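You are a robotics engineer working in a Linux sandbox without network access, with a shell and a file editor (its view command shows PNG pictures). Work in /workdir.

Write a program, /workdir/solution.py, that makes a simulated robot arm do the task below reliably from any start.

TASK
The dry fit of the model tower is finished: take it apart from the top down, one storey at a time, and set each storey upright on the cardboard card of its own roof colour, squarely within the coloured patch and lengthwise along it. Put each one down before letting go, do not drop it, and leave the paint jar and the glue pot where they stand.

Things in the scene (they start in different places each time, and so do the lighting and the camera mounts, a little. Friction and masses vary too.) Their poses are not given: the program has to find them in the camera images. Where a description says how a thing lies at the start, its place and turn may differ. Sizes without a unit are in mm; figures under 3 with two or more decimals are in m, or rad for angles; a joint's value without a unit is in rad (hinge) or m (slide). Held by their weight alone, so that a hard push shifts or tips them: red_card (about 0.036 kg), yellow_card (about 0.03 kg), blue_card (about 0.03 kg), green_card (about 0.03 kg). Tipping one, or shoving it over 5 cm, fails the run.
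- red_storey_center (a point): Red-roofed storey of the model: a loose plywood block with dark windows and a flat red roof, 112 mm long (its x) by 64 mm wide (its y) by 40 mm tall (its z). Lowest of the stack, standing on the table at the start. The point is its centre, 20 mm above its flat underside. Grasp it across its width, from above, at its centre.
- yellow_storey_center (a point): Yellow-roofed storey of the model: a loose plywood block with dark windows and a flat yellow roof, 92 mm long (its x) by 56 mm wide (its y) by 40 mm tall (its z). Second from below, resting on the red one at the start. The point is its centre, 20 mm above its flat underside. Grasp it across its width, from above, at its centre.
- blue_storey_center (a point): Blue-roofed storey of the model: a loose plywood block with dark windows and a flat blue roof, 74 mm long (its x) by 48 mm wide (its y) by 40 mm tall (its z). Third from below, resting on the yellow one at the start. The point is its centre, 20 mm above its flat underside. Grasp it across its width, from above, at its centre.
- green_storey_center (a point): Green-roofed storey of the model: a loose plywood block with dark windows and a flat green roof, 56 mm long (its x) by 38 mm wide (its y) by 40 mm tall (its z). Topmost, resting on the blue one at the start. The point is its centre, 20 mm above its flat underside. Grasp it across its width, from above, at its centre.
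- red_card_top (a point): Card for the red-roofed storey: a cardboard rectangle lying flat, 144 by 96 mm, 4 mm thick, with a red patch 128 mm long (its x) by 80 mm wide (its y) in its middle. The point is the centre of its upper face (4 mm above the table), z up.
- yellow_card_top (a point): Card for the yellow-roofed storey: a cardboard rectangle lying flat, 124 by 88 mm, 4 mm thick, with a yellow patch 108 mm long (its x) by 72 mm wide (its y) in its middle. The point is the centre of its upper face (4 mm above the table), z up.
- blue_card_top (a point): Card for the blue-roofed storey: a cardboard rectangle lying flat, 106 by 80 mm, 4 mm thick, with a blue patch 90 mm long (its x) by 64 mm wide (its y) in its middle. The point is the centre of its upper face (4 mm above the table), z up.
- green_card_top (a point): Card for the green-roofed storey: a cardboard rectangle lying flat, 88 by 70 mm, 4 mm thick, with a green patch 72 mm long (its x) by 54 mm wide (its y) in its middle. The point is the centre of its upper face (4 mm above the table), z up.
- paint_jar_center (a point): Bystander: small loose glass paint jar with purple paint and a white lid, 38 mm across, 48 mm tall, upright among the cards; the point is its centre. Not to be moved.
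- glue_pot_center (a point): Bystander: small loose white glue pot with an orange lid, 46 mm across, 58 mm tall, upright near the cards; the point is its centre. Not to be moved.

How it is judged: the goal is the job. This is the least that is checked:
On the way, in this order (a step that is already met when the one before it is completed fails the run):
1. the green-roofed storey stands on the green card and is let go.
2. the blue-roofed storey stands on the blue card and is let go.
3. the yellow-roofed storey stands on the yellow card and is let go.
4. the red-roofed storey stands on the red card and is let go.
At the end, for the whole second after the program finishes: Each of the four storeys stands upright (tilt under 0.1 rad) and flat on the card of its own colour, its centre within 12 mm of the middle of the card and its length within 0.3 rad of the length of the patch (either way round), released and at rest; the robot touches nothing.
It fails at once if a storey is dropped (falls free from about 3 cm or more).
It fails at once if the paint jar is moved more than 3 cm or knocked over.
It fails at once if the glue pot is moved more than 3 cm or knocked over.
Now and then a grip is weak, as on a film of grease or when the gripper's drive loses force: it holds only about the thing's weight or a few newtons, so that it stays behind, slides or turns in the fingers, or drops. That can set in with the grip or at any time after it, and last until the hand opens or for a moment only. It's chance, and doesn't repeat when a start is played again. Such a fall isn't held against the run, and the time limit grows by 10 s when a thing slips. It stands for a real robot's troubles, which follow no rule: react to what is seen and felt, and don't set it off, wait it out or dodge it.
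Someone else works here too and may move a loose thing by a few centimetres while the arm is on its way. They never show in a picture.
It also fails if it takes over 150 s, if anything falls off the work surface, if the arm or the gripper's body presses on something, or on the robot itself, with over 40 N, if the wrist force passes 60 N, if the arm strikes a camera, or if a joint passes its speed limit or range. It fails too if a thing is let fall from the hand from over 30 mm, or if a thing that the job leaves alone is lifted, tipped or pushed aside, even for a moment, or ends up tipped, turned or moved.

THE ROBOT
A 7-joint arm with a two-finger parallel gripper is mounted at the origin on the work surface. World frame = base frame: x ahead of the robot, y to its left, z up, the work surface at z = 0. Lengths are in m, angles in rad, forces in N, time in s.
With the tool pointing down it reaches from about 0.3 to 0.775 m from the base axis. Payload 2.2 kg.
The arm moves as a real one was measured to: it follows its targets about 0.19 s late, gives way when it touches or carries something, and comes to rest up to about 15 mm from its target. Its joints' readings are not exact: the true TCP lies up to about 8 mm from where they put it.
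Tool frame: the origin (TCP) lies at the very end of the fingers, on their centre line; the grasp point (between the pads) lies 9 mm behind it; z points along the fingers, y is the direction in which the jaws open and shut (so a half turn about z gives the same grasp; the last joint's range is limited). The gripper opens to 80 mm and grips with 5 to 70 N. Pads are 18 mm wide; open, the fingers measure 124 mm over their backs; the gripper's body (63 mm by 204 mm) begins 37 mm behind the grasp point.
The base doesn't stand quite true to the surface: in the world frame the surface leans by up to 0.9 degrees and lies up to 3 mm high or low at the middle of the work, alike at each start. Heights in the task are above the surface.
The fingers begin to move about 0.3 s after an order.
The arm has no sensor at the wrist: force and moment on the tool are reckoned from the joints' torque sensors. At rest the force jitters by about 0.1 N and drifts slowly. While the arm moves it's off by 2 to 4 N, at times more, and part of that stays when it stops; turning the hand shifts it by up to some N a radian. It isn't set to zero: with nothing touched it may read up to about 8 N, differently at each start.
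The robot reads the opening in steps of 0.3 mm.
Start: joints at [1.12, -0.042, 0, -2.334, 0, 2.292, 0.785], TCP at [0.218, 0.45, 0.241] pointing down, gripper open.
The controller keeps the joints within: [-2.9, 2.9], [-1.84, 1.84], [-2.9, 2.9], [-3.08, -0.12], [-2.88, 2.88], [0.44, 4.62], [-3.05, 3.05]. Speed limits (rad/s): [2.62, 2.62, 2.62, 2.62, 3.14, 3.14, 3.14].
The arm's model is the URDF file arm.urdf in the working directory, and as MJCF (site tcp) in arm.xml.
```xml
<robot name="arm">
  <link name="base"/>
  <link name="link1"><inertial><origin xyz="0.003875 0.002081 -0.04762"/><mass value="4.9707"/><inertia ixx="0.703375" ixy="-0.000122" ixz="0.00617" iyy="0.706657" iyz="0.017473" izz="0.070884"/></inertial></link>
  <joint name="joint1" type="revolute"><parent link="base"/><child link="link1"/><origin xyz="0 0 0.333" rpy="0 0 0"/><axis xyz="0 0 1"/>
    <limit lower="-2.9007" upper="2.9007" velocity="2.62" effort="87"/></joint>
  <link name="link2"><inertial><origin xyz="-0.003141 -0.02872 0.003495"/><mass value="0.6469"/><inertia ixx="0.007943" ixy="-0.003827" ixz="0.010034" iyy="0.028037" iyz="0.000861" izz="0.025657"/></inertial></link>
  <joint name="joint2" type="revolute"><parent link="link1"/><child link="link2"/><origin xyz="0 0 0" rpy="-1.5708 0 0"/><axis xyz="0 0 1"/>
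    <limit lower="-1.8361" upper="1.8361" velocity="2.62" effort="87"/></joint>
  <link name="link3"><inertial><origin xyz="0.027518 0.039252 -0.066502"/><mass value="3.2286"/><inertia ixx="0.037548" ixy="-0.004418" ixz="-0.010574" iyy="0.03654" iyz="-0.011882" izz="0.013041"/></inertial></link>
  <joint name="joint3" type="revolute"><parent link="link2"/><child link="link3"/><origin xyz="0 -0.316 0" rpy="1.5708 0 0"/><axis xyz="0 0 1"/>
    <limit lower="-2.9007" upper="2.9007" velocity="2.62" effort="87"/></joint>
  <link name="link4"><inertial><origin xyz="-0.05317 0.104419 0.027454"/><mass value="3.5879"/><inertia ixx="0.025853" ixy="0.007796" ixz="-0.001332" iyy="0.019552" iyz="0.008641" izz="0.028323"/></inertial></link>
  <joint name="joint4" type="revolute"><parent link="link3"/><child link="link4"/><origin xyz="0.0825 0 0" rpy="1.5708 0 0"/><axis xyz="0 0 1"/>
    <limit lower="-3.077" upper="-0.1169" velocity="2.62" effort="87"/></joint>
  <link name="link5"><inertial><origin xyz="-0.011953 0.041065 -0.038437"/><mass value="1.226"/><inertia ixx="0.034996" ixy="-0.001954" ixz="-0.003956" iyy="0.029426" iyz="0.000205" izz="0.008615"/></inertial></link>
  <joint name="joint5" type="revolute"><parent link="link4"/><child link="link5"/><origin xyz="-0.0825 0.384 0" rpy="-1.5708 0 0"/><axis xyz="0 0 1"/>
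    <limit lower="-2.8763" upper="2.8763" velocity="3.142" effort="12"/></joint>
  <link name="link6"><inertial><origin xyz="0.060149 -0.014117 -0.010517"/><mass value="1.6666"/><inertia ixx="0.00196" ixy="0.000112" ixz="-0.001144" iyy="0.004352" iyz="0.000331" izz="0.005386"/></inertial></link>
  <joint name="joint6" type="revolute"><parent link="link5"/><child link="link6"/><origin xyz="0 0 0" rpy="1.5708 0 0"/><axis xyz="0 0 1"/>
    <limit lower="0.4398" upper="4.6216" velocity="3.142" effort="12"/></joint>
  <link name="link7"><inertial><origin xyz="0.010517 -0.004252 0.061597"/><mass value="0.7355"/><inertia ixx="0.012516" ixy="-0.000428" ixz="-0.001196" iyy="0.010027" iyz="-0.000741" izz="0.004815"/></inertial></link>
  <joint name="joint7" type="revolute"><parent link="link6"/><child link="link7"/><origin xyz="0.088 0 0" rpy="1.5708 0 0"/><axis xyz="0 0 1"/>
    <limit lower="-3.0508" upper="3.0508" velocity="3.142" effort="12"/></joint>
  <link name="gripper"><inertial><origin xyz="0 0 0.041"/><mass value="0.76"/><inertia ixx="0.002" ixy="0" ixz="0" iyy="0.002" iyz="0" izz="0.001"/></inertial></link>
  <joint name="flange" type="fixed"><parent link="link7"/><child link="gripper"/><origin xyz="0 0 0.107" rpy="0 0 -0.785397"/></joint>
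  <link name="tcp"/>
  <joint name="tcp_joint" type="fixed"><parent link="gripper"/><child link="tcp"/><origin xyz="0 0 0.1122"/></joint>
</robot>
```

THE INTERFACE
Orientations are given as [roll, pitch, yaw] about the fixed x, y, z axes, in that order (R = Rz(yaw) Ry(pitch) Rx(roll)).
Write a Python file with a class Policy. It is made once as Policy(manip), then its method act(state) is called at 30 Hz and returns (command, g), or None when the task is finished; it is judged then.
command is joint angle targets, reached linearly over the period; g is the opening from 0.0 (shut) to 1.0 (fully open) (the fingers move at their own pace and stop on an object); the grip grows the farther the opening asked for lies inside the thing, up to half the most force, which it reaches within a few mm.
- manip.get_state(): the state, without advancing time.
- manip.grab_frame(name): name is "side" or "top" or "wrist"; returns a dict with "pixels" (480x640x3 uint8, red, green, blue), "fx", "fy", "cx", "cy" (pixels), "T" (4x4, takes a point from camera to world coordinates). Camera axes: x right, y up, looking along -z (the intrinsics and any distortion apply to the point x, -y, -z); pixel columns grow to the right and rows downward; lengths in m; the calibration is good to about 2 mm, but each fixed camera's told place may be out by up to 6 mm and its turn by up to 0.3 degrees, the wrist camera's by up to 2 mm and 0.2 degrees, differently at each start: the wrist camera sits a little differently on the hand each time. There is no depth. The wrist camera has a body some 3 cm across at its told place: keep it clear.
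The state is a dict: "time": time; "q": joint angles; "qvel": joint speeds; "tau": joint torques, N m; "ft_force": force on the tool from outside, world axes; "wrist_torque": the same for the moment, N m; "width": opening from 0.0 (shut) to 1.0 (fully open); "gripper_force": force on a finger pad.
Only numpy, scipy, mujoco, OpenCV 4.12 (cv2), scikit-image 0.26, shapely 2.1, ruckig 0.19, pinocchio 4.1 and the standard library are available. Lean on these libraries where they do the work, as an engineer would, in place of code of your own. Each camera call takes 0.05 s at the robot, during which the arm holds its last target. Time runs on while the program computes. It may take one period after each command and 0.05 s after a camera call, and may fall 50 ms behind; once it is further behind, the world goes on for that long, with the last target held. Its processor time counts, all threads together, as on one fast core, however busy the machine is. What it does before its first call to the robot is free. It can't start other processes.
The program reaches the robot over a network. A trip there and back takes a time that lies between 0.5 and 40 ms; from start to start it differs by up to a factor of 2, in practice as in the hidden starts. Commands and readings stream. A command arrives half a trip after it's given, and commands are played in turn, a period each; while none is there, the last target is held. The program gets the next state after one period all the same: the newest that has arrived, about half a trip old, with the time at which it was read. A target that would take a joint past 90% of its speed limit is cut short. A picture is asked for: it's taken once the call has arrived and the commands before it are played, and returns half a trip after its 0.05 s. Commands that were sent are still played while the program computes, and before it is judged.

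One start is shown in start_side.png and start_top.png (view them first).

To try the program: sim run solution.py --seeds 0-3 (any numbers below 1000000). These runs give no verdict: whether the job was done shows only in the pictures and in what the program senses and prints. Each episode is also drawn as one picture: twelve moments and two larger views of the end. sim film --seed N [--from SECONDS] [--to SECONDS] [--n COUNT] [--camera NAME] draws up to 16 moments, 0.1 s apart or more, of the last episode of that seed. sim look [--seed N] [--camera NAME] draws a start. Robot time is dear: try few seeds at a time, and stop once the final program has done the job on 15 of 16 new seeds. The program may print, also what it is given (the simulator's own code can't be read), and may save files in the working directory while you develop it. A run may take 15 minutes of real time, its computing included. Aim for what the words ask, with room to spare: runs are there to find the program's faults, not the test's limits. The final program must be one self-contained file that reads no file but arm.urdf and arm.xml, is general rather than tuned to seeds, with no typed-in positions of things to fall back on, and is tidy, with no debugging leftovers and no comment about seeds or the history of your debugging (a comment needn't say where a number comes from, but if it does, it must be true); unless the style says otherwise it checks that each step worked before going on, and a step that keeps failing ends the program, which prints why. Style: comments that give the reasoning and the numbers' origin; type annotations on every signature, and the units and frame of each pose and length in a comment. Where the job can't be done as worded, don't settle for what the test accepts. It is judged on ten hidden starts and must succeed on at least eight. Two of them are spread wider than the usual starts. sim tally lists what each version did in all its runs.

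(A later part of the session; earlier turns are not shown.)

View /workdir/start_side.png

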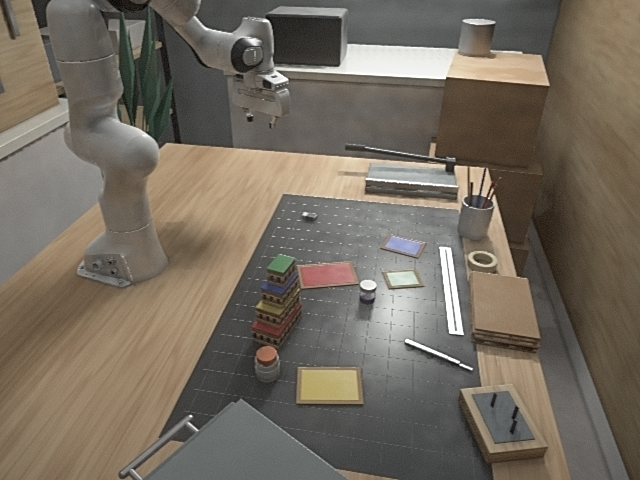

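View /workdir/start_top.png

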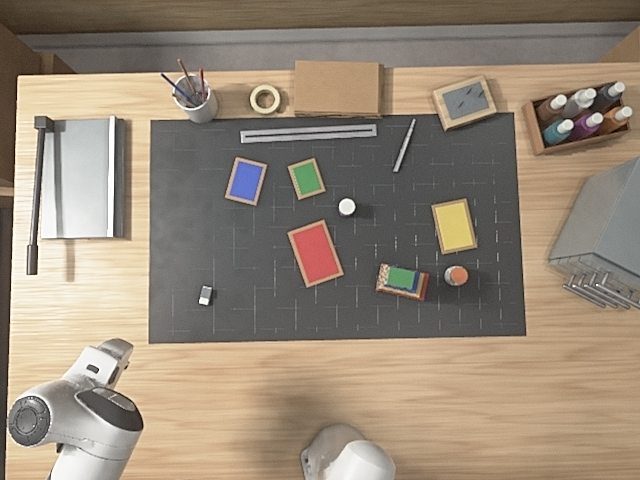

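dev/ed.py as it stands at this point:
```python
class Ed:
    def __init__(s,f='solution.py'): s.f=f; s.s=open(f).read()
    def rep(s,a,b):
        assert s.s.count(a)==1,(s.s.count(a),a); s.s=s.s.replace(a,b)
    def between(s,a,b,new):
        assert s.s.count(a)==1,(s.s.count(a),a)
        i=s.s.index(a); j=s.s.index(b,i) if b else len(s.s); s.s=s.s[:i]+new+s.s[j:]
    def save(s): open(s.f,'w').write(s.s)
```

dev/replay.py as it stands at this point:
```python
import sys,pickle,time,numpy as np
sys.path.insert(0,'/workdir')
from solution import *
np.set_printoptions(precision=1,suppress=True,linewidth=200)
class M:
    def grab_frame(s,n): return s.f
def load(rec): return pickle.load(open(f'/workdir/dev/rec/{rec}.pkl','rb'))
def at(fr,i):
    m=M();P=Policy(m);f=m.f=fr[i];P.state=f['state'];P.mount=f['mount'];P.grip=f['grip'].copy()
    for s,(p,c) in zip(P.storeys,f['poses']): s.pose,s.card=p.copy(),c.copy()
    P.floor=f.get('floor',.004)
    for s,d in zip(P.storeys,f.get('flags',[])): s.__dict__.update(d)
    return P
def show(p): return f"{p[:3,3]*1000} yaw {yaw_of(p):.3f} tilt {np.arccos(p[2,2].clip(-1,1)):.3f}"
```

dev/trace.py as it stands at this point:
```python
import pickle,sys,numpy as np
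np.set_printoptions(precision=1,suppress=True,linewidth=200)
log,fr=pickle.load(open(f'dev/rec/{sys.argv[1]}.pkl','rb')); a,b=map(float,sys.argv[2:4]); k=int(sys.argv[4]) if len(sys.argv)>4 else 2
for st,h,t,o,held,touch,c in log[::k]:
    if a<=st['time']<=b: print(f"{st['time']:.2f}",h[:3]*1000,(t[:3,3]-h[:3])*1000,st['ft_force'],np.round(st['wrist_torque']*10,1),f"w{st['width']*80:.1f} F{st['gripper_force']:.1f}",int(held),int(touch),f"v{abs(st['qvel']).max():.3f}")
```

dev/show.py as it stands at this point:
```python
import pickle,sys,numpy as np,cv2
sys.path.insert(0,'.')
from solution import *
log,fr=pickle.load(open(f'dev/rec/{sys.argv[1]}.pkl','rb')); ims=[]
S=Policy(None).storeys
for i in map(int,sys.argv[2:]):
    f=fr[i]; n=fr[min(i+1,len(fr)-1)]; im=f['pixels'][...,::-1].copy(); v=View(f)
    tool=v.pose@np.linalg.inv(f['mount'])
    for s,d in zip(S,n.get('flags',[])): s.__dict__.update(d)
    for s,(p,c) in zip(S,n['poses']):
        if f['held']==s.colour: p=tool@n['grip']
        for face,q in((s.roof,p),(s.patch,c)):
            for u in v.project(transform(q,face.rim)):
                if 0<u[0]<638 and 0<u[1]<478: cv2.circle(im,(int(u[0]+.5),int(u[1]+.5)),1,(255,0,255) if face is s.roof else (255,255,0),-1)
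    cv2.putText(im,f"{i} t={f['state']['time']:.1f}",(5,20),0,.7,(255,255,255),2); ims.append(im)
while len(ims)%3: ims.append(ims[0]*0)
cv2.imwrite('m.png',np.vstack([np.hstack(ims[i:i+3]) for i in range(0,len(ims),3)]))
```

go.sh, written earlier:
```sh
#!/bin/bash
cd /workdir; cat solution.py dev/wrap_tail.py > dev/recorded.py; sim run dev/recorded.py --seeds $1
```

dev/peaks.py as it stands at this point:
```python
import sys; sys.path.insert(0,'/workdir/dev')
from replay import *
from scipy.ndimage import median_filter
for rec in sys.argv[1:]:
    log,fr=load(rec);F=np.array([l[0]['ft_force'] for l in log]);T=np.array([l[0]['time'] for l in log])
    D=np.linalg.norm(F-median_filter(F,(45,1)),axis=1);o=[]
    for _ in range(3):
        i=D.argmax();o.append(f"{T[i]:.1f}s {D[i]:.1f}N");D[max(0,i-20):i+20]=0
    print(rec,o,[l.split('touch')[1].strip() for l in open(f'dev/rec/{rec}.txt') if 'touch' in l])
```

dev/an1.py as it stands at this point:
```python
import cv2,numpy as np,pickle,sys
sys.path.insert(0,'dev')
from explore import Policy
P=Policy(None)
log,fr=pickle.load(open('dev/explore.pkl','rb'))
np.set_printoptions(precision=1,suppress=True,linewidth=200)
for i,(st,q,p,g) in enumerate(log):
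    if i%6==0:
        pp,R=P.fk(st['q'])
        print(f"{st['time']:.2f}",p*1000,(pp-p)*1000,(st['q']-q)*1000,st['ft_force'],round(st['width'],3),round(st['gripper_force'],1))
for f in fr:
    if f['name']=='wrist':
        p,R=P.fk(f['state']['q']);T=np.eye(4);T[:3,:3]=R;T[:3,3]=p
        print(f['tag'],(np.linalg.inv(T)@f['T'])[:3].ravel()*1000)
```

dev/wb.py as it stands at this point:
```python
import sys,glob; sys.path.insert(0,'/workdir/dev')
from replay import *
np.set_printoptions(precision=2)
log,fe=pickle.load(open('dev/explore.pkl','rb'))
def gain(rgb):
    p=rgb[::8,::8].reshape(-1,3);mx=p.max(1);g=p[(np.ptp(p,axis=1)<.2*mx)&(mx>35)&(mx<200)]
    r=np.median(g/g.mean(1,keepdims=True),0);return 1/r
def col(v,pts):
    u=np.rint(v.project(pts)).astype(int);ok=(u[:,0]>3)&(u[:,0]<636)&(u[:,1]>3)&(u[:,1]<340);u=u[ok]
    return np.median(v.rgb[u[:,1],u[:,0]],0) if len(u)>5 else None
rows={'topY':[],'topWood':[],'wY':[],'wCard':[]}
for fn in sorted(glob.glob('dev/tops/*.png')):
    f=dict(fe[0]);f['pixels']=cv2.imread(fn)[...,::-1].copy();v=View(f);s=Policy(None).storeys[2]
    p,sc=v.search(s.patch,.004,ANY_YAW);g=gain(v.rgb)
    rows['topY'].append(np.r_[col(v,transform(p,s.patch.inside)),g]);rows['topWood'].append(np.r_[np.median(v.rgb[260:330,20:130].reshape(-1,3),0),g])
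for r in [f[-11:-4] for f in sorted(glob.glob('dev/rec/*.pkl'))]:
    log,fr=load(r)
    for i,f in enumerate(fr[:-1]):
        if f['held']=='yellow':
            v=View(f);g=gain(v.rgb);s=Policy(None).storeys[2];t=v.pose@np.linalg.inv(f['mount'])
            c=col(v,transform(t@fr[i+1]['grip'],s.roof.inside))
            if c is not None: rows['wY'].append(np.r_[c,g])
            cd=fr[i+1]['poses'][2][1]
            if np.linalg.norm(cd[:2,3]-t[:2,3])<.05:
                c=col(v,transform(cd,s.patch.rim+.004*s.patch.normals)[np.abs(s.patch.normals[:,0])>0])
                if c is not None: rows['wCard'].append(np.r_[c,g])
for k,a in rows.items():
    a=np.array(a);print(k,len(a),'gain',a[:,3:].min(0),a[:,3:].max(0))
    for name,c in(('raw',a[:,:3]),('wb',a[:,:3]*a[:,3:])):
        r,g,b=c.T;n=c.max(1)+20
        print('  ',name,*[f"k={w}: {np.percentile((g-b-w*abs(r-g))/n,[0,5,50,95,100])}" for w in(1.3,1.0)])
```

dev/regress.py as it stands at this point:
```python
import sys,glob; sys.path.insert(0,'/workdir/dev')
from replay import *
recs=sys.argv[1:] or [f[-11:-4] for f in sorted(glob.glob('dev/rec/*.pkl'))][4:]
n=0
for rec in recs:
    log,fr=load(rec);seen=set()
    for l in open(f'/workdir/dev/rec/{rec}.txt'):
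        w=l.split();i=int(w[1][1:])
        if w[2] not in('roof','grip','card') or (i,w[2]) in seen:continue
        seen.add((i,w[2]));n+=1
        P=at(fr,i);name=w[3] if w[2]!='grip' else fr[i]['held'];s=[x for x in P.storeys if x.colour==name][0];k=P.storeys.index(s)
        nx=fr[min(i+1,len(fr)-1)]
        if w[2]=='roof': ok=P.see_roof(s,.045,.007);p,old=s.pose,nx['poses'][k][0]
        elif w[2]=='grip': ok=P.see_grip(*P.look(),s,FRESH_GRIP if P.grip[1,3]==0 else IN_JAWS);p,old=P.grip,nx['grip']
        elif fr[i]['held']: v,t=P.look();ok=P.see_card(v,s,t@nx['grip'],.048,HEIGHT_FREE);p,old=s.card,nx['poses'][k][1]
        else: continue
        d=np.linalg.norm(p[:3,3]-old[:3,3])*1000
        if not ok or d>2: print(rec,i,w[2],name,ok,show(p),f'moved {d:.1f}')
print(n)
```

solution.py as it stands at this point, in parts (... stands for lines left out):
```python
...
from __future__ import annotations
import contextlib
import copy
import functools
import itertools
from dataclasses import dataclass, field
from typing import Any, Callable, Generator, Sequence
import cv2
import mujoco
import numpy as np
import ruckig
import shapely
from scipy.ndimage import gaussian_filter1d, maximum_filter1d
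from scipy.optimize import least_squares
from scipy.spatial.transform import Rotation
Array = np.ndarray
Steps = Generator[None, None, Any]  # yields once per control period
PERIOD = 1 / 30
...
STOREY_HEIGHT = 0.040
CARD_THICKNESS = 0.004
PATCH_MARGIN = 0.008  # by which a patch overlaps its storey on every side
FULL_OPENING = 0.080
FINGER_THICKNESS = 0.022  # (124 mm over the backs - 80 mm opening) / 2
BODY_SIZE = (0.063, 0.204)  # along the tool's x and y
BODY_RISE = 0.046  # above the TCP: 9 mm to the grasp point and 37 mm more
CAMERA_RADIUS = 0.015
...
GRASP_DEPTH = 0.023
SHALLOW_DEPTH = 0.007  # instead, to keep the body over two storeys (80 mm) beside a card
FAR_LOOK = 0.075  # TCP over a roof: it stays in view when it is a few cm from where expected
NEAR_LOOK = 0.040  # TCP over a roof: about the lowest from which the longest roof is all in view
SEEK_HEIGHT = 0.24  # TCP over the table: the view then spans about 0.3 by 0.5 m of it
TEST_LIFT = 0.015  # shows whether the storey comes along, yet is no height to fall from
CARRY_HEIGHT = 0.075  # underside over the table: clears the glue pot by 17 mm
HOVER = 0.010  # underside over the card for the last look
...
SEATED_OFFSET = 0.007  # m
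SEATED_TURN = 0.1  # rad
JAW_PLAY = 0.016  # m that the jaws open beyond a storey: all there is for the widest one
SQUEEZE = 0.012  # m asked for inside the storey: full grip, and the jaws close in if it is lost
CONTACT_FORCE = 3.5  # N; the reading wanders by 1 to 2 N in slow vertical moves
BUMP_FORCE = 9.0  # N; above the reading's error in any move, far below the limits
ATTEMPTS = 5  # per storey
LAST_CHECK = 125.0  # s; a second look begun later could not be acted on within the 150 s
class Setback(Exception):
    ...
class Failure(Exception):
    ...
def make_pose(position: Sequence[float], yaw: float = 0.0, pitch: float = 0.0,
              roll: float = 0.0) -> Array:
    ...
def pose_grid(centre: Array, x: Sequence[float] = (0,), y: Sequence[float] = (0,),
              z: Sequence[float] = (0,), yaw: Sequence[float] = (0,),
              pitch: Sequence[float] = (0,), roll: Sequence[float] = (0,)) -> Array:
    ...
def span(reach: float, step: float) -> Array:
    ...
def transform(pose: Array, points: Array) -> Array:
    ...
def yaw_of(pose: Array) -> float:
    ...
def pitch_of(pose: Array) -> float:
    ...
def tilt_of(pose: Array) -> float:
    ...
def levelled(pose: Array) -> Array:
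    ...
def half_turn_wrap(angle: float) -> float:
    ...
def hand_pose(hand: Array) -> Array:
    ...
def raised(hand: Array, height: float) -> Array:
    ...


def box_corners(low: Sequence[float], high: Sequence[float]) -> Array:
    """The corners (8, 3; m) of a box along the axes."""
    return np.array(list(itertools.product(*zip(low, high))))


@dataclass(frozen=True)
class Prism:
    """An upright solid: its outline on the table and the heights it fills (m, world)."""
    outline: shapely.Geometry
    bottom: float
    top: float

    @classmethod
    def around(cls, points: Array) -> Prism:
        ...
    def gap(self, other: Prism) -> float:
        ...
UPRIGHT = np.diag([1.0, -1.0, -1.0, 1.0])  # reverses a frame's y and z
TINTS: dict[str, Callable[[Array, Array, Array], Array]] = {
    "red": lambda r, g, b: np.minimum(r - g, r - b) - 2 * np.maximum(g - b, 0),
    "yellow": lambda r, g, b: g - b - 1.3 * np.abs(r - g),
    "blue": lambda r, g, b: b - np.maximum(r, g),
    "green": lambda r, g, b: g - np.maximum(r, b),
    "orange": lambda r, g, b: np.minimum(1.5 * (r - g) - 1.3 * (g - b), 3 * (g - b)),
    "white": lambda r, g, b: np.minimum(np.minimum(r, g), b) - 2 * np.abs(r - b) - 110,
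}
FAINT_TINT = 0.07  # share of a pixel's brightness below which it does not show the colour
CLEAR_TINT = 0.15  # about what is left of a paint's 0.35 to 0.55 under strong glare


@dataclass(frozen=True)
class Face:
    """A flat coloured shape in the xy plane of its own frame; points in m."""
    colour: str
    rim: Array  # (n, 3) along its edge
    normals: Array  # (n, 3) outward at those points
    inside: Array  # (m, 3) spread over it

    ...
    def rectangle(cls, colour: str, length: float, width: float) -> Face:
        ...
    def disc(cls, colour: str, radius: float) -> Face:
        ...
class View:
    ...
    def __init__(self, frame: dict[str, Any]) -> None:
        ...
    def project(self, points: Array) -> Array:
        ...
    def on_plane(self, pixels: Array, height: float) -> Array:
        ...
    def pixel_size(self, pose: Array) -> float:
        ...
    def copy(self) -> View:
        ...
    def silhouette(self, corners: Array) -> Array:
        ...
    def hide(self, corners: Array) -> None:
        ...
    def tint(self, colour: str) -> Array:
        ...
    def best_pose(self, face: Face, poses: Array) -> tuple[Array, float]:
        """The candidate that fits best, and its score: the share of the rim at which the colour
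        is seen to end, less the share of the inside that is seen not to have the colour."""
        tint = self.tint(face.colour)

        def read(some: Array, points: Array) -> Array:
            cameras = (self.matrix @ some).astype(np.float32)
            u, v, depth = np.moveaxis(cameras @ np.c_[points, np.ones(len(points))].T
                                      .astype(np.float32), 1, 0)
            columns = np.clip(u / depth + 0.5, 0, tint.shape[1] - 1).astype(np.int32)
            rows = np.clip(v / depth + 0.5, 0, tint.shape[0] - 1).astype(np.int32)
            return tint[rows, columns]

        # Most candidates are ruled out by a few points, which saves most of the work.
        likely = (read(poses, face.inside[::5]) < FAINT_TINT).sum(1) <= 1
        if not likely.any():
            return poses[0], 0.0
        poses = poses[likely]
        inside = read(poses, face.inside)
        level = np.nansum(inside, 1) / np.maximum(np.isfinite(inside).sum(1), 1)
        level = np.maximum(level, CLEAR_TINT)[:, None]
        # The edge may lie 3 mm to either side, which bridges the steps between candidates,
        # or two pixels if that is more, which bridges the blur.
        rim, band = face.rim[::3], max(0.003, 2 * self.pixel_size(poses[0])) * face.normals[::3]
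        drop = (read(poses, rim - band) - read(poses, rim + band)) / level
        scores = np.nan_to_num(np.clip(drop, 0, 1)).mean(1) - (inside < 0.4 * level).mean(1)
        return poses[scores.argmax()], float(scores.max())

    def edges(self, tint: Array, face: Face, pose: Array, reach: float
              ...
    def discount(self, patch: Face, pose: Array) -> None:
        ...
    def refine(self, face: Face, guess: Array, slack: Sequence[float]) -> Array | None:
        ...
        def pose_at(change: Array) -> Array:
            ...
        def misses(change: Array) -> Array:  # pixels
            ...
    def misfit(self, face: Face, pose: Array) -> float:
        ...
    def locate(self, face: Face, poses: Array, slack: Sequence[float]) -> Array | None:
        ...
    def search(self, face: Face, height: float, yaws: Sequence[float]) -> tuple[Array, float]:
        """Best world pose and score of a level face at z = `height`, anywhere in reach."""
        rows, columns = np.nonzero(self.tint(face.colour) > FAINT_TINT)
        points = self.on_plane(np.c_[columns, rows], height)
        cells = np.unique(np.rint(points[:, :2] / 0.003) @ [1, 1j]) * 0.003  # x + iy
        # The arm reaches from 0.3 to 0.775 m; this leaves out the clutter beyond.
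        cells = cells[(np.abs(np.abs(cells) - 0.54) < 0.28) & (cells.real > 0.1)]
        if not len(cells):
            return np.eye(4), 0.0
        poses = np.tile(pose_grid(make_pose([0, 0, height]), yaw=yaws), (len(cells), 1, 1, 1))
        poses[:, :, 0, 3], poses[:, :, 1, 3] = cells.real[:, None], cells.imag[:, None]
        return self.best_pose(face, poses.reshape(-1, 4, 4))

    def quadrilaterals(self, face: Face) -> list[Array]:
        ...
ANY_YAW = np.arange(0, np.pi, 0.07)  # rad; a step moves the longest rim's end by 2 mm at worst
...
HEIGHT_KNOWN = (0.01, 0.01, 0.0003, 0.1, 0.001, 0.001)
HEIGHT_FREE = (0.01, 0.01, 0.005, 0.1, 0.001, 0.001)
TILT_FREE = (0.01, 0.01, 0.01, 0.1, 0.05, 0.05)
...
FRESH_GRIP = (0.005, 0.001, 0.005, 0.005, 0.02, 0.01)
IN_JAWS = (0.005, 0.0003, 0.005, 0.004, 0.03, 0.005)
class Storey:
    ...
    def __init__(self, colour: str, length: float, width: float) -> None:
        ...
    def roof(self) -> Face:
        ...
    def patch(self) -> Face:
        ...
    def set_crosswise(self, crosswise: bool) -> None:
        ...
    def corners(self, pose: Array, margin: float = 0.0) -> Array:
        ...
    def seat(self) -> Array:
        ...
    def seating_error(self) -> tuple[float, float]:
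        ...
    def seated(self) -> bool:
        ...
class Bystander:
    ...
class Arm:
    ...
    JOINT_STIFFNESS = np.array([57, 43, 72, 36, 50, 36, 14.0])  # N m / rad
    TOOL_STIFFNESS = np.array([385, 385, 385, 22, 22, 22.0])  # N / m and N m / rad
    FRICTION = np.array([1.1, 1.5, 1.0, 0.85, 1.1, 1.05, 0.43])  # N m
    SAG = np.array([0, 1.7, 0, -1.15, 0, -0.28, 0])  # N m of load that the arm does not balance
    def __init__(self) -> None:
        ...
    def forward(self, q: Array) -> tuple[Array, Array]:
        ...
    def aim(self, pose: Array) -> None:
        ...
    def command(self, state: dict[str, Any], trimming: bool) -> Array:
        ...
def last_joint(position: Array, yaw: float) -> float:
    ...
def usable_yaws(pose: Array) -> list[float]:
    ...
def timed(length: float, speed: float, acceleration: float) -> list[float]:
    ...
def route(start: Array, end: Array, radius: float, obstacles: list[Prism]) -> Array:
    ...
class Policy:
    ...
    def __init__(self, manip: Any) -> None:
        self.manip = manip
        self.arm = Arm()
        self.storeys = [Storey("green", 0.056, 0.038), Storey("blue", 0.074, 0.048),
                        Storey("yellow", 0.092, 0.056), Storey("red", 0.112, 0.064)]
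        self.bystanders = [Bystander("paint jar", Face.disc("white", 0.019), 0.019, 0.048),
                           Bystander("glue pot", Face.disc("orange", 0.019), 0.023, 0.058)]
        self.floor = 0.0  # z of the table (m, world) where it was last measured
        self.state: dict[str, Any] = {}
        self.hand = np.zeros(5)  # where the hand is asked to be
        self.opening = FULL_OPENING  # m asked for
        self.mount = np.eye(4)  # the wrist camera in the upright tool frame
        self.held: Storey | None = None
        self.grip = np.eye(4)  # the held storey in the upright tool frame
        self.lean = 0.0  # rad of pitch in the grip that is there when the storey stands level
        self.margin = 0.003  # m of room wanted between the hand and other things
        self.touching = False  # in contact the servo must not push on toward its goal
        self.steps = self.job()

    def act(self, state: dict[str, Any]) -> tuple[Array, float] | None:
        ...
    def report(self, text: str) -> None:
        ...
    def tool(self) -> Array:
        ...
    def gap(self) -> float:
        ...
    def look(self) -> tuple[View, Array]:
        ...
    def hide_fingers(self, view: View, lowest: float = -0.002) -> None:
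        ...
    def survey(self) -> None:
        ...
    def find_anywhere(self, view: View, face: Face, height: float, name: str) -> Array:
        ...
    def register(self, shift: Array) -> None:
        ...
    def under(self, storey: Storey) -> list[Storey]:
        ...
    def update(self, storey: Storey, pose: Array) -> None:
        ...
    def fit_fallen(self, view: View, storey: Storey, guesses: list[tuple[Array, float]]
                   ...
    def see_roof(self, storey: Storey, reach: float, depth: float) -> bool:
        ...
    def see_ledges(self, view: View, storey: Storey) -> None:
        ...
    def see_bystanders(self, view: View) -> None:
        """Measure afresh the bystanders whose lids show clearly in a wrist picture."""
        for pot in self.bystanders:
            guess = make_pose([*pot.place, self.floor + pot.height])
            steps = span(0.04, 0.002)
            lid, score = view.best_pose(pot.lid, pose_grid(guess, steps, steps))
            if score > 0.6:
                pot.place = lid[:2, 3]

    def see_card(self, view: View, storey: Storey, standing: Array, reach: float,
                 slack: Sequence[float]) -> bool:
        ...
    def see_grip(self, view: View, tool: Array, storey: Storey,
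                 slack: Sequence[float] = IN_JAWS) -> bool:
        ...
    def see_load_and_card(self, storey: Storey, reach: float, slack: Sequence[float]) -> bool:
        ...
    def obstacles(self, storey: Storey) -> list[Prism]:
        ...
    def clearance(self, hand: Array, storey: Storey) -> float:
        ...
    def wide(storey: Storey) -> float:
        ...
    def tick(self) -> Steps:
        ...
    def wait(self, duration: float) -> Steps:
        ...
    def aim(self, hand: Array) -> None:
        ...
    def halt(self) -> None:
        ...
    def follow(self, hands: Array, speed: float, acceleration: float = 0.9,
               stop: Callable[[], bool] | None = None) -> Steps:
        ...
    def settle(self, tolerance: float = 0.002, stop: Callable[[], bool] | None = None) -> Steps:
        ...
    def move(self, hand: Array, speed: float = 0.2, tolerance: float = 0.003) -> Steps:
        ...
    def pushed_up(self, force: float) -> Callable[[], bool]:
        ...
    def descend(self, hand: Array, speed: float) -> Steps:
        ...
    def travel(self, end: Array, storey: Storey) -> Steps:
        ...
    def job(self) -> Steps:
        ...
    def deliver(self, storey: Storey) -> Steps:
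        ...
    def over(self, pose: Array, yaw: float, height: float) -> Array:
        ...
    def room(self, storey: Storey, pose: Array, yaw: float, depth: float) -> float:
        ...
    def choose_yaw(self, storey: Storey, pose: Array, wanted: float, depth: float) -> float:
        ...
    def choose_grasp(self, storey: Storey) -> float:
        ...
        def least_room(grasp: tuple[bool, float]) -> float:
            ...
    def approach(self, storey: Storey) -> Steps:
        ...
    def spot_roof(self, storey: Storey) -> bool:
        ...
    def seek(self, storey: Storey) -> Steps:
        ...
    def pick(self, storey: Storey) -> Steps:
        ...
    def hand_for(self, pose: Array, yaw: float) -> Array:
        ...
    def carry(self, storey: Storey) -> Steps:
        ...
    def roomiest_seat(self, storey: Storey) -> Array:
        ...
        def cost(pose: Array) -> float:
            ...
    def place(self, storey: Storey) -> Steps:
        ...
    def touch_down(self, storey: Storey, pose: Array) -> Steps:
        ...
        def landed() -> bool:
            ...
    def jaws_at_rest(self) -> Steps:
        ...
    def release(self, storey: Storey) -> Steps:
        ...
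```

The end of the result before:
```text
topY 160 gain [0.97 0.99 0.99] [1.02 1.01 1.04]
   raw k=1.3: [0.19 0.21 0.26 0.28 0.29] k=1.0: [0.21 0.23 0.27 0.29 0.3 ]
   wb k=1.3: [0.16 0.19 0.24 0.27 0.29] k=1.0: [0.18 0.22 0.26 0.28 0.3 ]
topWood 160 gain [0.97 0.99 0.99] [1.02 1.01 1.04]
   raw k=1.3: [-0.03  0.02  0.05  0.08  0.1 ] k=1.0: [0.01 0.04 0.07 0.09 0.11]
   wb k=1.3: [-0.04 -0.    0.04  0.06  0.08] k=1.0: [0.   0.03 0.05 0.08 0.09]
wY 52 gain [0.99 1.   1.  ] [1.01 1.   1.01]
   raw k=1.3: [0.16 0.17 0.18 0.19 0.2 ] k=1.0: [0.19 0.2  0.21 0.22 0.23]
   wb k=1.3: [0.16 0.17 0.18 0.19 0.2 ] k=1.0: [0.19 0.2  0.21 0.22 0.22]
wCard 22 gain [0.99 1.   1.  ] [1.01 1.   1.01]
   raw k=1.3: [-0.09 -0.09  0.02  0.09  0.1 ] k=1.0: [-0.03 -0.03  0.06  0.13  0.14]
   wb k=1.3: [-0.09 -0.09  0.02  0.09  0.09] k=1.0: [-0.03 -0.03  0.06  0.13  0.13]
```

```bash
cd /workdir; python - <<'EOF'
import sys; sys.path.insert(0,'dev')
from ed import Ed
e=Ed()
e.between('FAINT_TINT = 0.07','\n\n@dataclass','''# Tints as a share of the brightness. Yellow, the weakest paint, was measured at 0.16 to 0.29,
# and the wood of the table at no more than 0.10.
PAINT_TINT = 0.15  # the least that is expected of paint
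CLEAR_TINT = 0.11  # above this a pixel shows the colour
FAINT_TINT = 0.07  # below this it does not, even allowing for glare
''')
e.rep('np.maximum(level, CLEAR_TINT)','np.maximum(level, PAINT_TINT)')
e.rep('np.nonzero(self.tint(face.colour) > FAINT_TINT)','np.nonzero(self.tint(face.colour) > CLEAR_TINT)')
e.rep('Face.disc("orange", 0.019)','Face.disc("orange", 0.022)')
e.rep('''        """Measure afresh the bystanders whose lids show clearly in a wrist picture."""''','''        """Notice a bystander that has been moved, if its lid shows clearly in a wrist picture.
        Seen aslant it is placed only to about a centimetre, so less than that is ignored."""''')
e.rep('if score > 0.6:\n','if score > 0.7 and np.linalg.norm(lid[:2, 3] - pot.place) > 0.012:\n')
e.save()
EOF
cat > dev/tops.py <<'EOF'
import sys,glob; sys.path.insert(0,'/workdir/dev')
from replay import *
log,fe=pickle.load(open('dev/explore.pkl','rb'));o=[]
blank=dict(fe[1]);blank['pixels']=blank['pixels']*0
for fn in sorted(glob.glob('dev/tops/*.png')):
    f=dict(fe[0]);f['pixels']=cv2.imread(fn)[...,::-1].copy();m=M();m.grab_frame=lambda n:f if n=='top' else blank
    P=Policy(m);P.state=fe[0]['state'];t=time.process_time();P.survey();t=time.process_time()-t;v=View(f)
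    sc=[v.best_pose(s.patch,s.card[None])[1] for s in P.storeys]+[v.best_pose(P.storeys[0].roof,P.storeys[0].pose[None])[1]]+[v.search(p.lid,p.height,[0])[1] for p in Policy(m).bystanders]
    o.append(sc+[t]); 
    if min(sc)<.5: print(fn,np.round(np.array(sc)*100))
np.set_printoptions(precision=2);print(np.min(o,0),np.max(o,0))
EOF
python dev/tops.py
cat > dev/audit.py <<'EOF'
import sys,glob; sys.path.insert(0,'/workdir/dev')
from replay import *
for r in sys.argv[1:]:
    log,fr=load(r);ft=np.array([f['state']['time'] for f in fr]);worst={}
    if 'pots' not in fr[-1]: continue
    for st,h,tool,op,held,touch,c in log[::2]:
        i=min(max(np.searchsorted(ft,st['time']),3),len(fr)-1);P=at(fr,i)
        P.bystanders=[p for p in P.bystanders if p.name in dict(fr[i]['pots'])]
        for p in P.bystanders:p.place=dict(fr[i]['pots'])[p.name]
        near=min(P.storeys,key=lambda s:np.linalg.norm(s.pose[:3,3]-tool[:3,3]))
        name=fr[i]['held'] or fr[i-1]['held'] if held else None
        s=[x for x in P.storeys if x.colour==name][0] if name else near
        w=st['width']*.04;eye=P.mount[:3,3]
        parts={'body':box_corners([-.0315,-.102,.046],[.0315,.102,.15]),'f1':box_corners([-.01,w,0],[.01,w+.022,.046]),'f2':box_corners([-.01,-w-.022,0],[.01,-w,.046]),'cam':box_corners(eye-.015,eye+.015)}
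        parts={k:Prism.around(transform(tool,p)) for k,p in parts.items()}
        obs=P.obstacles(s)
        if held and name:
            if np.linalg.norm(s.pose[:2,3]-tool[:2,3])>.012: parts['load']=Prism.around(s.corners(tool@P.grip))
        elif np.linalg.norm(s.pose[:2,3]-tool[:2,3])>.012: obs.append(Prism.around(s.corners(s.pose)))
        for k,p in parts.items():
            g=min(p.gap(o) for o in obs);k=k.rstrip('12')
            if g<worst.get(k,(9,))[0]: worst[k]=(g,st['time'])
    print(r,{k:f"{g*1000:.0f}mm@{t:.1f}" for k,(g,t) in worst.items()})
EOF
dev/go.sh 236; dev/go.sh 145;  dev/go.sh 137; dev/go.sh 255; R=$(ls -t dev/rec/*.txt | head -4 | sed 's/.*\///;s/.txt//'); python dev/audit.py $R; python dev/peaks.py $R; for r in $R; do grep -H -E "WEAK True|False \[" dev/rec/$r.txt; done
```

```text
   0.1 s  the glue pot was not seen; the hand keeps above its height
dev/tops/207.png [ 87.  90.  77.  78.  78. 100.  -1.]
dev/tops/240.png [ 86.  84.  71.  73.  77. 100.  44.]
[ 0.79  0.8   0.6   0.67  0.67  0.95 -0.01  0.56] [0.94 0.93 0.81 0.85 0.92 1.   0.85 2.42]
seed 236: ran (75.03 s, 0.44 s of it while the program computed)
  peaks (forces smoothed over 0.04 s; joint_speed as a share of its limit): {'wrist_N': 4.81, 'joint_speed': 0.57}
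  printed:
       3.4 s  green: room is tight, so it is grasped over its length
      16.5 s  green is seated, off by 1.4 mm and 0.003 rad
      31.4 s  blue is seated, off by 2.0 mm and 0.001 rad
      47.1 s  yellow is seated, off by 3.0 mm and 0.005 rad
      63.0 s  red is seated, off by 2.4 mm and 0.009 rad
      65.8 s  yellow is seated, off by 2.9 mm and 0.005 rad
      69.4 s  blue is seated, off by 1.9 mm and 0.006 rad
      72.6 s  green is seated, off by 1.1 mm and 0.004 rad
      73.7 s  all four storeys stand on their cards
    rec dev/rec/2206783
seed 236 drawn, picture: /workdir/pics/film_15_236.png
1 run
seed 145: ran (69.35 s, 0.91 s of it while the program computed)
  peaks (forces smoothed over 0.04 s; joint_speed as a share of its limit): {'wrist_N': 3.58, 'joint_speed': 0.45}
  printed:
       3.7 s  green: room is tight, so it is grasped near its roof
      14.2 s  green is seated, off by 1.0 mm and 0.002 rad
      28.1 s  blue is seated, off by 2.1 mm and 0.004 rad
      42.6 s  yellow is seated, off by 2.2 mm and 0.009 rad
      58.7 s  red is seated, off by 2.0 mm and 0.009 rad
      61.4 s  yellow is seated, off by 2.1 mm and 0.011 rad
      64.4 s  blue is seated, off by 2.5 mm and 0.006 rad
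      67.0 s  green is seated, off by 1.1 mm and 0.004 rad
      68.0 s  all four storeys stand on their cards
    rec dev/rec/2208136
seed 145 drawn, picture: /workdir/pics/film_16_145.png
1 run
seed 137: ran (72.04 s, 0.65 s of it while the program computed)
  peaks (forces smoothed over 0.04 s; joint_speed as a share of its limit): {'wrist_N': 6.24, 'joint_speed': 0.48}; upsets: ['green_card was moved 26 mm at 4.6 s']
  printed:
      14.8 s  green is seated, off by 3.9 mm and 0.006 rad
      31.5 s  blue is seated, off by 1.3 mm and 0.007 rad
      45.6 s  yellow is seated, off by 0.9 mm and 0.001 rad
      59.8 s  red is seated, off by 2.2 mm and 0.013 rad
      62.6 s  yellow is seated, off by 0.9 mm and 0.000 rad
      65.6 s  blue is seated, off by 1.3 mm and 0.006 rad
      69.6 s  green is seated, off by 3.7 mm and 0.006 rad
      70.6 s  all four storeys stand on their cards
    rec dev/rec/2209502
seed 137 drawn, picture: /workdir/pics/film_17_137.png
1 run
seed 255: ran (75.05 s, 0.88 s of it while the program computed)
  peaks (forces smoothed over 0.04 s; joint_speed as a share of its limit): {'wrist_N': 4.36, 'joint_speed': 0.56}; upsets: ['green_card was moved 26 mm at 9.7 s']
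  printed:
      16.4 s  green is seated, off by 3.0 mm and 0.001 rad
      31.3 s  blue is seated, off by 1.0 mm and 0.004 rad
      46.8 s  yellow is seated, off by 2.0 mm and 0.010 rad
      64.1 s  red is seated, off by 1.8 mm and 0.009 rad
      67.0 s  yellow is seated, off by 2.0 mm and 0.007 rad
      69.8 s  blue is seated, off by 1.0 mm and 0.008 rad
      72.5 s  green is seated, off by 2.9 mm and 0.008 rad
      73.6 s  all four storeys stand on their cards
    rec dev/rec/2210619
seed 255 drawn, picture: /workdir/pics/film_18_255.png
1 run
2210619 {'body': '12mm@9.2', 'f': '-5mm@37.4', 'cam': '53mm@36.7', 'load': '7mm@8.8'}
2209502 {'body': '9mm@30.1', 'f': '-4mm@5.9', 'cam': '53mm@19.7', 'load': '13mm@22.0'}
2208136 {'body': '-3mm@10.8', 'f': '-3mm@19.8', 'cam': '54mm@32.8', 'load': '16mm@7.5'}
2206783 {'body': '17mm@30.1', 'f': '-6mm@37.3', 'cam': '53mm@36.6', 'load': '9mm@23.9'}
2210619 ['14.3s 8.0N', '29.3s 5.9N', '45.0s 3.3N'] ['[-1.4 -0.7  0. ]', '[-0.7  0.4  0. ]', '[-2.1 -0.3  0. ]', '[-1.2 -1.1  0. ]']
2209502 ['43.8s 16.3N', '12.8s 7.4N', '29.5s 5.5N'] ['[-1.6 -2.2  0. ]', '[-0.7  2.1  0. ]', '[-1.3 -0.2  0. ]', '[-2.7 -0.8  0. ]']
2208136 ['65.1s 4.2N', '12.4s 3.8N', '40.6s 3.7N'] ['[-2.2  0.2  0. ]', '[-2.6 -0.7  0. ]', '[-1.8 -1.4  0. ]', '[-2.1 -1.5  0. ]']
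2206783 ['45.2s 12.8N', '14.6s 8.2N', '29.3s 6.2N'] ['[-1.6 -0.6  0. ]', '[-1.6  0.8  0. ]', '[-2.4 -2.1  0. ]', '[-2.4 -1.5  0. ]']
dev/rec/2206783.txt:  63.0 f31 card red False [672.3   5.6  11.6] 0.077
```

```bash
cd /workdir; sed -i 's/near=min(P.storeys,key=lambda s:np.linalg.norm(s.pose\[:3,3\]-tool\[:3,3\]))/near=min(P.storeys,key=lambda s:np.linalg.norm(s.pose[:3,3]-tool[:3,3]-[0,0,.02]))/' dev/audit.py; python dev/audit.py 2210619 2209502 2208136 2206783; python dev/trace.py 2208136 9.6 12.8 4; python dev/trace.py 2210619 7.6 9.6 4
python - <<'EOF'
import sys,glob; sys.path.insert(0,'/workdir/dev')
from replay import *
for r in [f[-11:-4] for f in sorted(glob.glob('dev/rec/*.pkl'))][4:]:
    log,fr=load(r);o=[]
    for i,f in enumerate(fr[:-1]):
        if f['name']!='wrist' or i<3: continue
        P=at(fr,i+1);P.manip.f=f;s=P.storeys[3];P.state=f['state'];v,t=P.look()
        if np.linalg.norm(t[:2,3]-s.card[:2,3])>.03: continue
        v.hide(s.corners(t@P.grip if f['held'] else s.pose,.0015));P.hide_fingers(v)
        px,n,iv,fo=v.edges(v.tint('red'),s.patch,s.card,.002);e=s.patch.normals[:,0]!=0
        o.append((int(t[2,3]*1000),int(fo[e].sum()),int(fo[~e].sum()),int(iv.sum())))
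    print(r,fr[-1]['mount'][:3,3]*1000,o)
EOF
```

```bash
cd /workdir; python dev/show.py 2208136 1 4 7 8 9 10; head -14 dev/rec/2208136.txt
```

View /workdir/m.png

```text
2210619 {'body': '12mm@9.2', 'f': '15mm@36.7', 'cam': '61mm@30.5', 'load': '7mm@8.8'}
2209502 {'body': '9mm@30.1', 'f': '16mm@19.7', 'cam': '78mm@45.0', 'load': '13mm@22.0'}
2208136 {'body': '-3mm@10.8', 'f': '16mm@19.1', 'cam': '87mm@9.1', 'load': '16mm@7.5'}
2206783 {'body': '17mm@30.1', 'f': '16mm@36.6', 'cam': '93mm@36.6', 'load': '9mm@23.9'}
9.67 [ 583.  -219.   115.1] [-15.7   5.    0.2] [ 0.8 -5.5 -4.1] [-0.   3.  -4.5] w37.2 F35.0 1 0 v0.094
9.80 [ 587.6 -220.4  115.1] [-13.9   4.    1.9] [ 0.8 -4.8 -4.1] [-0.3  2.7 -3.7] w37.2 F35.0 1 0 v0.234
9.93 [ 587.7 -220.4  115. ] [-6.1  1.1  2.6] [ 1.4 -4.8 -3.6] [-0.5  2.  -3.6] w37.2 F35.0 1 0 v0.199
10.07 [ 587.7 -220.4  111.1] [-1.8 -0.4  5.1] [ 1.  -5.3 -3.6] [-0.2  2.  -3.7] w37.2 F35.0 1 0 v0.080
10.20 [ 587.7 -220.4   99.3] [-1.1 -0.6 14.6] [ 1.1 -5.1 -3.6] [-0.2  2.1 -3.9] w37.2 F35.0 1 0 v0.045
10.33 [ 587.7 -220.4   83.5] [-1.8 -0.3 24.8] [ 0.9 -6.1 -2.2] [ 1.   1.7 -4.4] w37.2 F35.0 1 0 v0.114
10.47 [ 587.7 -220.4   67.8] [-2.2 -0.2 28.9] [ 1.  -4.9 -1.7] [ 0.9  1.1 -3.7] w37.2 F35.0 1 0 v0.205
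10.60 [ 587.7 -220.4   56.7] [-3.1  0.1 23.4] [ 1.4 -5.8 -3.1] [ 0.6  1.9 -4.5] w37.2 F35.0 1 0 v0.247
10.73 [ 587.7 -220.4   53.5] [-4.   0.5 10. ] [ 0.6 -5.8 -3.3] [ 0.8  1.6 -4. ] w37.2 F35.0 1 0 v0.224
10.87 [ 587.7 -220.4   53.5] [-4.1  0.5 -0.8] [ 1.  -5.9 -3.6] [ 0.6  1.  -4.2] w37.2 F35.0 1 0 v0.116
11.00 [ 587.7 -220.4   53.5] [-2.9  0.1 -1.4] [ 0.3 -5.4 -3.7] [-0.   1.9 -3.4] w37.2 F35.0 1 0 v0.035
11.31 [ 587.6 -220.2   53.5] [-1.4 -0.7 -0.3] [ 0.1 -5.  -3.9] [-0.4  1.9 -3.1] w37.2 F35.0 1 0 v0.001
11.44 [ 587.3 -219.6   53.5] [-1.1 -1.2 -0.3] [ 0.2 -5.  -4. ] [-0.4  1.9 -3.1] w37.2 F35.0 1 0 v0.002
11.57 [ 587.3 -219.6   53.5] [-0.9 -0.6 -0.3] [-0.1 -5.1 -3.8] [-0.1  2.  -3.1] w37.2 F35.0 1 0 v0.011
11.71 [ 587.3 -219.6   53.4] [-0.8 -0.4 -0.2] [-0.2 -5.2 -3.7] [-0.2  1.8 -3.1] w37.2 F35.0 1 1 v0.002
11.84 [ 587.3 -219.6   51.7] [-0.8 -0.4  1.5] [ 0.  -5.3 -3.7] [-0.   1.7 -3. ] w37.2 F35.0 1 1 v0.002
11.97 [ 587.3 -219.6   49.3] [-1.  -0.3  3.5] [-0.  -5.6 -3.2] [ 0.1  1.5 -3.3] w37.2 F35.0 1 1 v0.013
12.11 [ 587.3 -219.6   46.9] [-1.5 -0.1  4.2] [ 0.5 -5.3 -3.4] [ 0.1  1.7 -3.4] w37.2 F35.0 1 1 v0.029
12.24 [ 587.3 -219.6   44.5] [-1.9  0.   4.1] [ 0.7 -5.8 -3.2] [ 0.5  1.8 -4.1] w37.2 F35.0 1 1 v0.039
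12.38 [ 587.3 -219.6   42.1] [-2.3  0.2  3.8] [ 0.7 -5.6 -2.9] [ 0.7  1.6 -4.1] w37.2 F35.0 1 1 v0.039
12.51 [ 585.  -219.5   44.2] [ 0.4 -0.2  1.1] [ 0.  -5.  -1.6] [ 1.5  2.3 -3.6] w37.2 F35.0 0 1 v0.013
12.64 [ 585.  -219.5   44.2] [ 0.6 -0.2  1. ] [-0.3 -5.  -0.7] [ 1.1  2.6 -3.4] w37.2 F35.0 0 1 v0.011
12.78 [ 585.  -219.5   44.2] [ 0.6 -0.2  1. ] [ 0.2 -5.1 -2.3] [ 0.6  1.3 -3.3] w40.0 F0.0 0 1 v0.008
7.67 [ 667.2 -271.7  160.9] [  0.9  -0.6 -10.8] [-2.1 -1.  -3.3] [ 3.1  3.4 -4.4] w37.6 F34.8 1 0 v0.063
7.81 [ 667.2 -271.7  160.9] [ 1.5 -0.8 -4.1] [-1.5 -0.6 -3.2] [ 3.7  3.5 -2.9] w37.6 F34.8 1 0 v0.075
7.94 [ 667.2 -271.7  160.9] [ 1.5 -0.9  0.5] [-1.3 -0.8 -3.2] [ 4.7  4.1 -2.9] w37.6 F34.8 1 0 v0.018
8.14 [ 664.8 -271.2  160.9] [ 3.4 -1.2 -0.2] [-1.2 -0.9 -3.7] [ 3.9  3.9 -2.8] w37.6 F34.8 1 0 v0.001
8.28 [ 654.4 -268.8  160.9] [13.6 -3.5 -0.3] [-1.  -1.4 -3.5] [ 3.7  3.3 -3.2] w37.6 F34.8 1 0 v0.028
8.41 [ 635.3 -263.7  161. ] [29.8 -7.6 -1.7] [-0.8 -1.4 -3.2] [ 2.9  2.5 -3.4] w37.6 F34.8 1 0 v0.241
8.54 [ 608.3 -254.5  160.8] [ 47.7 -15.1  -3.8] [ 0.5 -1.4 -3.2] [ 3.4  2.1 -1.3] w37.6 F34.8 1 0 v0.540
8.68 [ 580.  -241.4  151.2] [ 59.1 -24.4   4.2] [-0.2 -2.3 -3.3] [ 2.6  1.8 -2.9] w37.6 F34.8 1 0 v0.831
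8.81 [ 561.2 -229.8  122.1] [ 53.9 -27.3  31.6] [-0.7 -1.1 -2.3] [ 3.5  2.  -2.3] w37.6 F34.8 1 0 v1.029
8.94 [ 540.6 -213.4  102.1] [ 48.2 -30.6  40.5] [-1.2 -1.6 -1.9] [ 3.7  2.3 -2.6] w37.6 F34.8 1 0 v0.977
9.07 [ 520.  -190.5  101.2] [ 44.3 -38.7  16.5] [-0.8 -2.  -2.6] [ 2.   1.2 -1.8] w37.6 F34.8 1 0 v0.829
9.21 [ 504.2 -164.6  101.3] [ 37.4 -46.1  -5.5] [-1.1 -2.4 -4.3] [ 2.9  1.6 -2.3] w37.6 F34.8 1 0 v0.867
9.34 [ 493.  -136.5  101.3] [ 30.4 -51.  -11.6] [-1.6 -2.8 -3.6] [ 3.   1.  -2.1] w37.6 F34.8 1 0 v1.008
9.47 [ 485.8 -106.8  101.4] [ 23.5 -53.   -7.9] [-1.8 -3.1 -2.8] [ 2.9  0.5 -2.8] w37.6 F34.8 1 0 v1.107
2187174 [68.2 12.4 92.4] [(94, 39, 33, 72), (33, 39, 6, 45), (82, 39, 66, 106)]
2187192 [68.2 12.4 92.4] [(93, 39, 25, 64), (36, 39, 9, 48), (86, 39, 9, 48)]
2187339 [68.2 12.4 92.4] [(93, 39, 34, 73), (33, 39, 9, 48), (83, 39, 9, 48)]
2187354 [68.2 12.4 92.4] [(100, 39, 36, 75), (35, 39, 9, 48), (84, 39, 67, 106)]
2189166 [68.2 12.4 92.4] [(96, 39, 30, 69), (36, 39, 8, 47), (85, 39, 9, 48)]
2189199 [68.2 12.4 92.4] [(98, 39, 38, 77), (36, 39, 7, 46), (84, 39, 63, 102)]
2192701 [68.2 12.4 92.4] []
2198245 [68.2 12.4 92.4] [(245, 45, 90, 204), (95, 39, 27, 66), (32, 39, 8, 47), (87, 39, 5, 44)]
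2198700 [68.2 12.4 92.4] []
2206783 [68.2 12.4 92.4] [(97, 39, 30, 69), (38, 39, 8, 47), (92, 39, 55, 94)]
2208136 [68.2 12.4 92.4] [(98, 39, 37, 76), (36, 39, 8, 47), (90, 39, 45, 84)]
2209502 [68.2 12.4 92.4] [(95, 39, 30, 69), (36, 39, 8, 47), (90, 39, 66, 106)]
2210619 [68.2 12.4 92.4] [(101, 39, 39, 78), (34, 39, 8, 47), (88, 39, 29, 68)]
```

```text
   2.9 f3 roof green True [ 545.8 -114.   166.9] 0.373
   3.7 f4 roof green True [ 545.7 -113.7  166.6] 0.371
   3.7 f4 ** green: room is tight, so it is grasped near its roof
   6.1 f5 grip True [ 1.2 -0.4  6.7] pitch -0.002 yaw -0.003 w 37.2 F 35.0
   6.8 f6 grip True [ 1.1 -0.4  6.5] pitch -0.003 yaw -0.003 w 37.2 F 35.0
   9.2 f7 card green True [ 585.7 -220.    10.7] -0.278
   9.2 f7 grip True [ 1.  -0.1  7.3] pitch 0.005 yaw -0.003 w 37.2 F 35.0
   9.2 f7 card green True [ 585.7 -220.    10.7] -0.278
  11.1 f8 card green True [ 585.4 -219.2   10.9] -0.276
  11.1 f8 grip True [ 1.1 -0.1  7.4] pitch 0.003 yaw -0.003 w 37.2 F 35.0
  11.1 f8 card green True [ 585.4 -219.3   11.1] -0.276
  12.4 f8 touch [-2.2  0.2  0. ]
  14.2 f9 card green True [ 585.5 -219.9   11.1] -0.276
  14.2 f9 roof green True [ 585.5 -220.9   51.1] -0.278
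```

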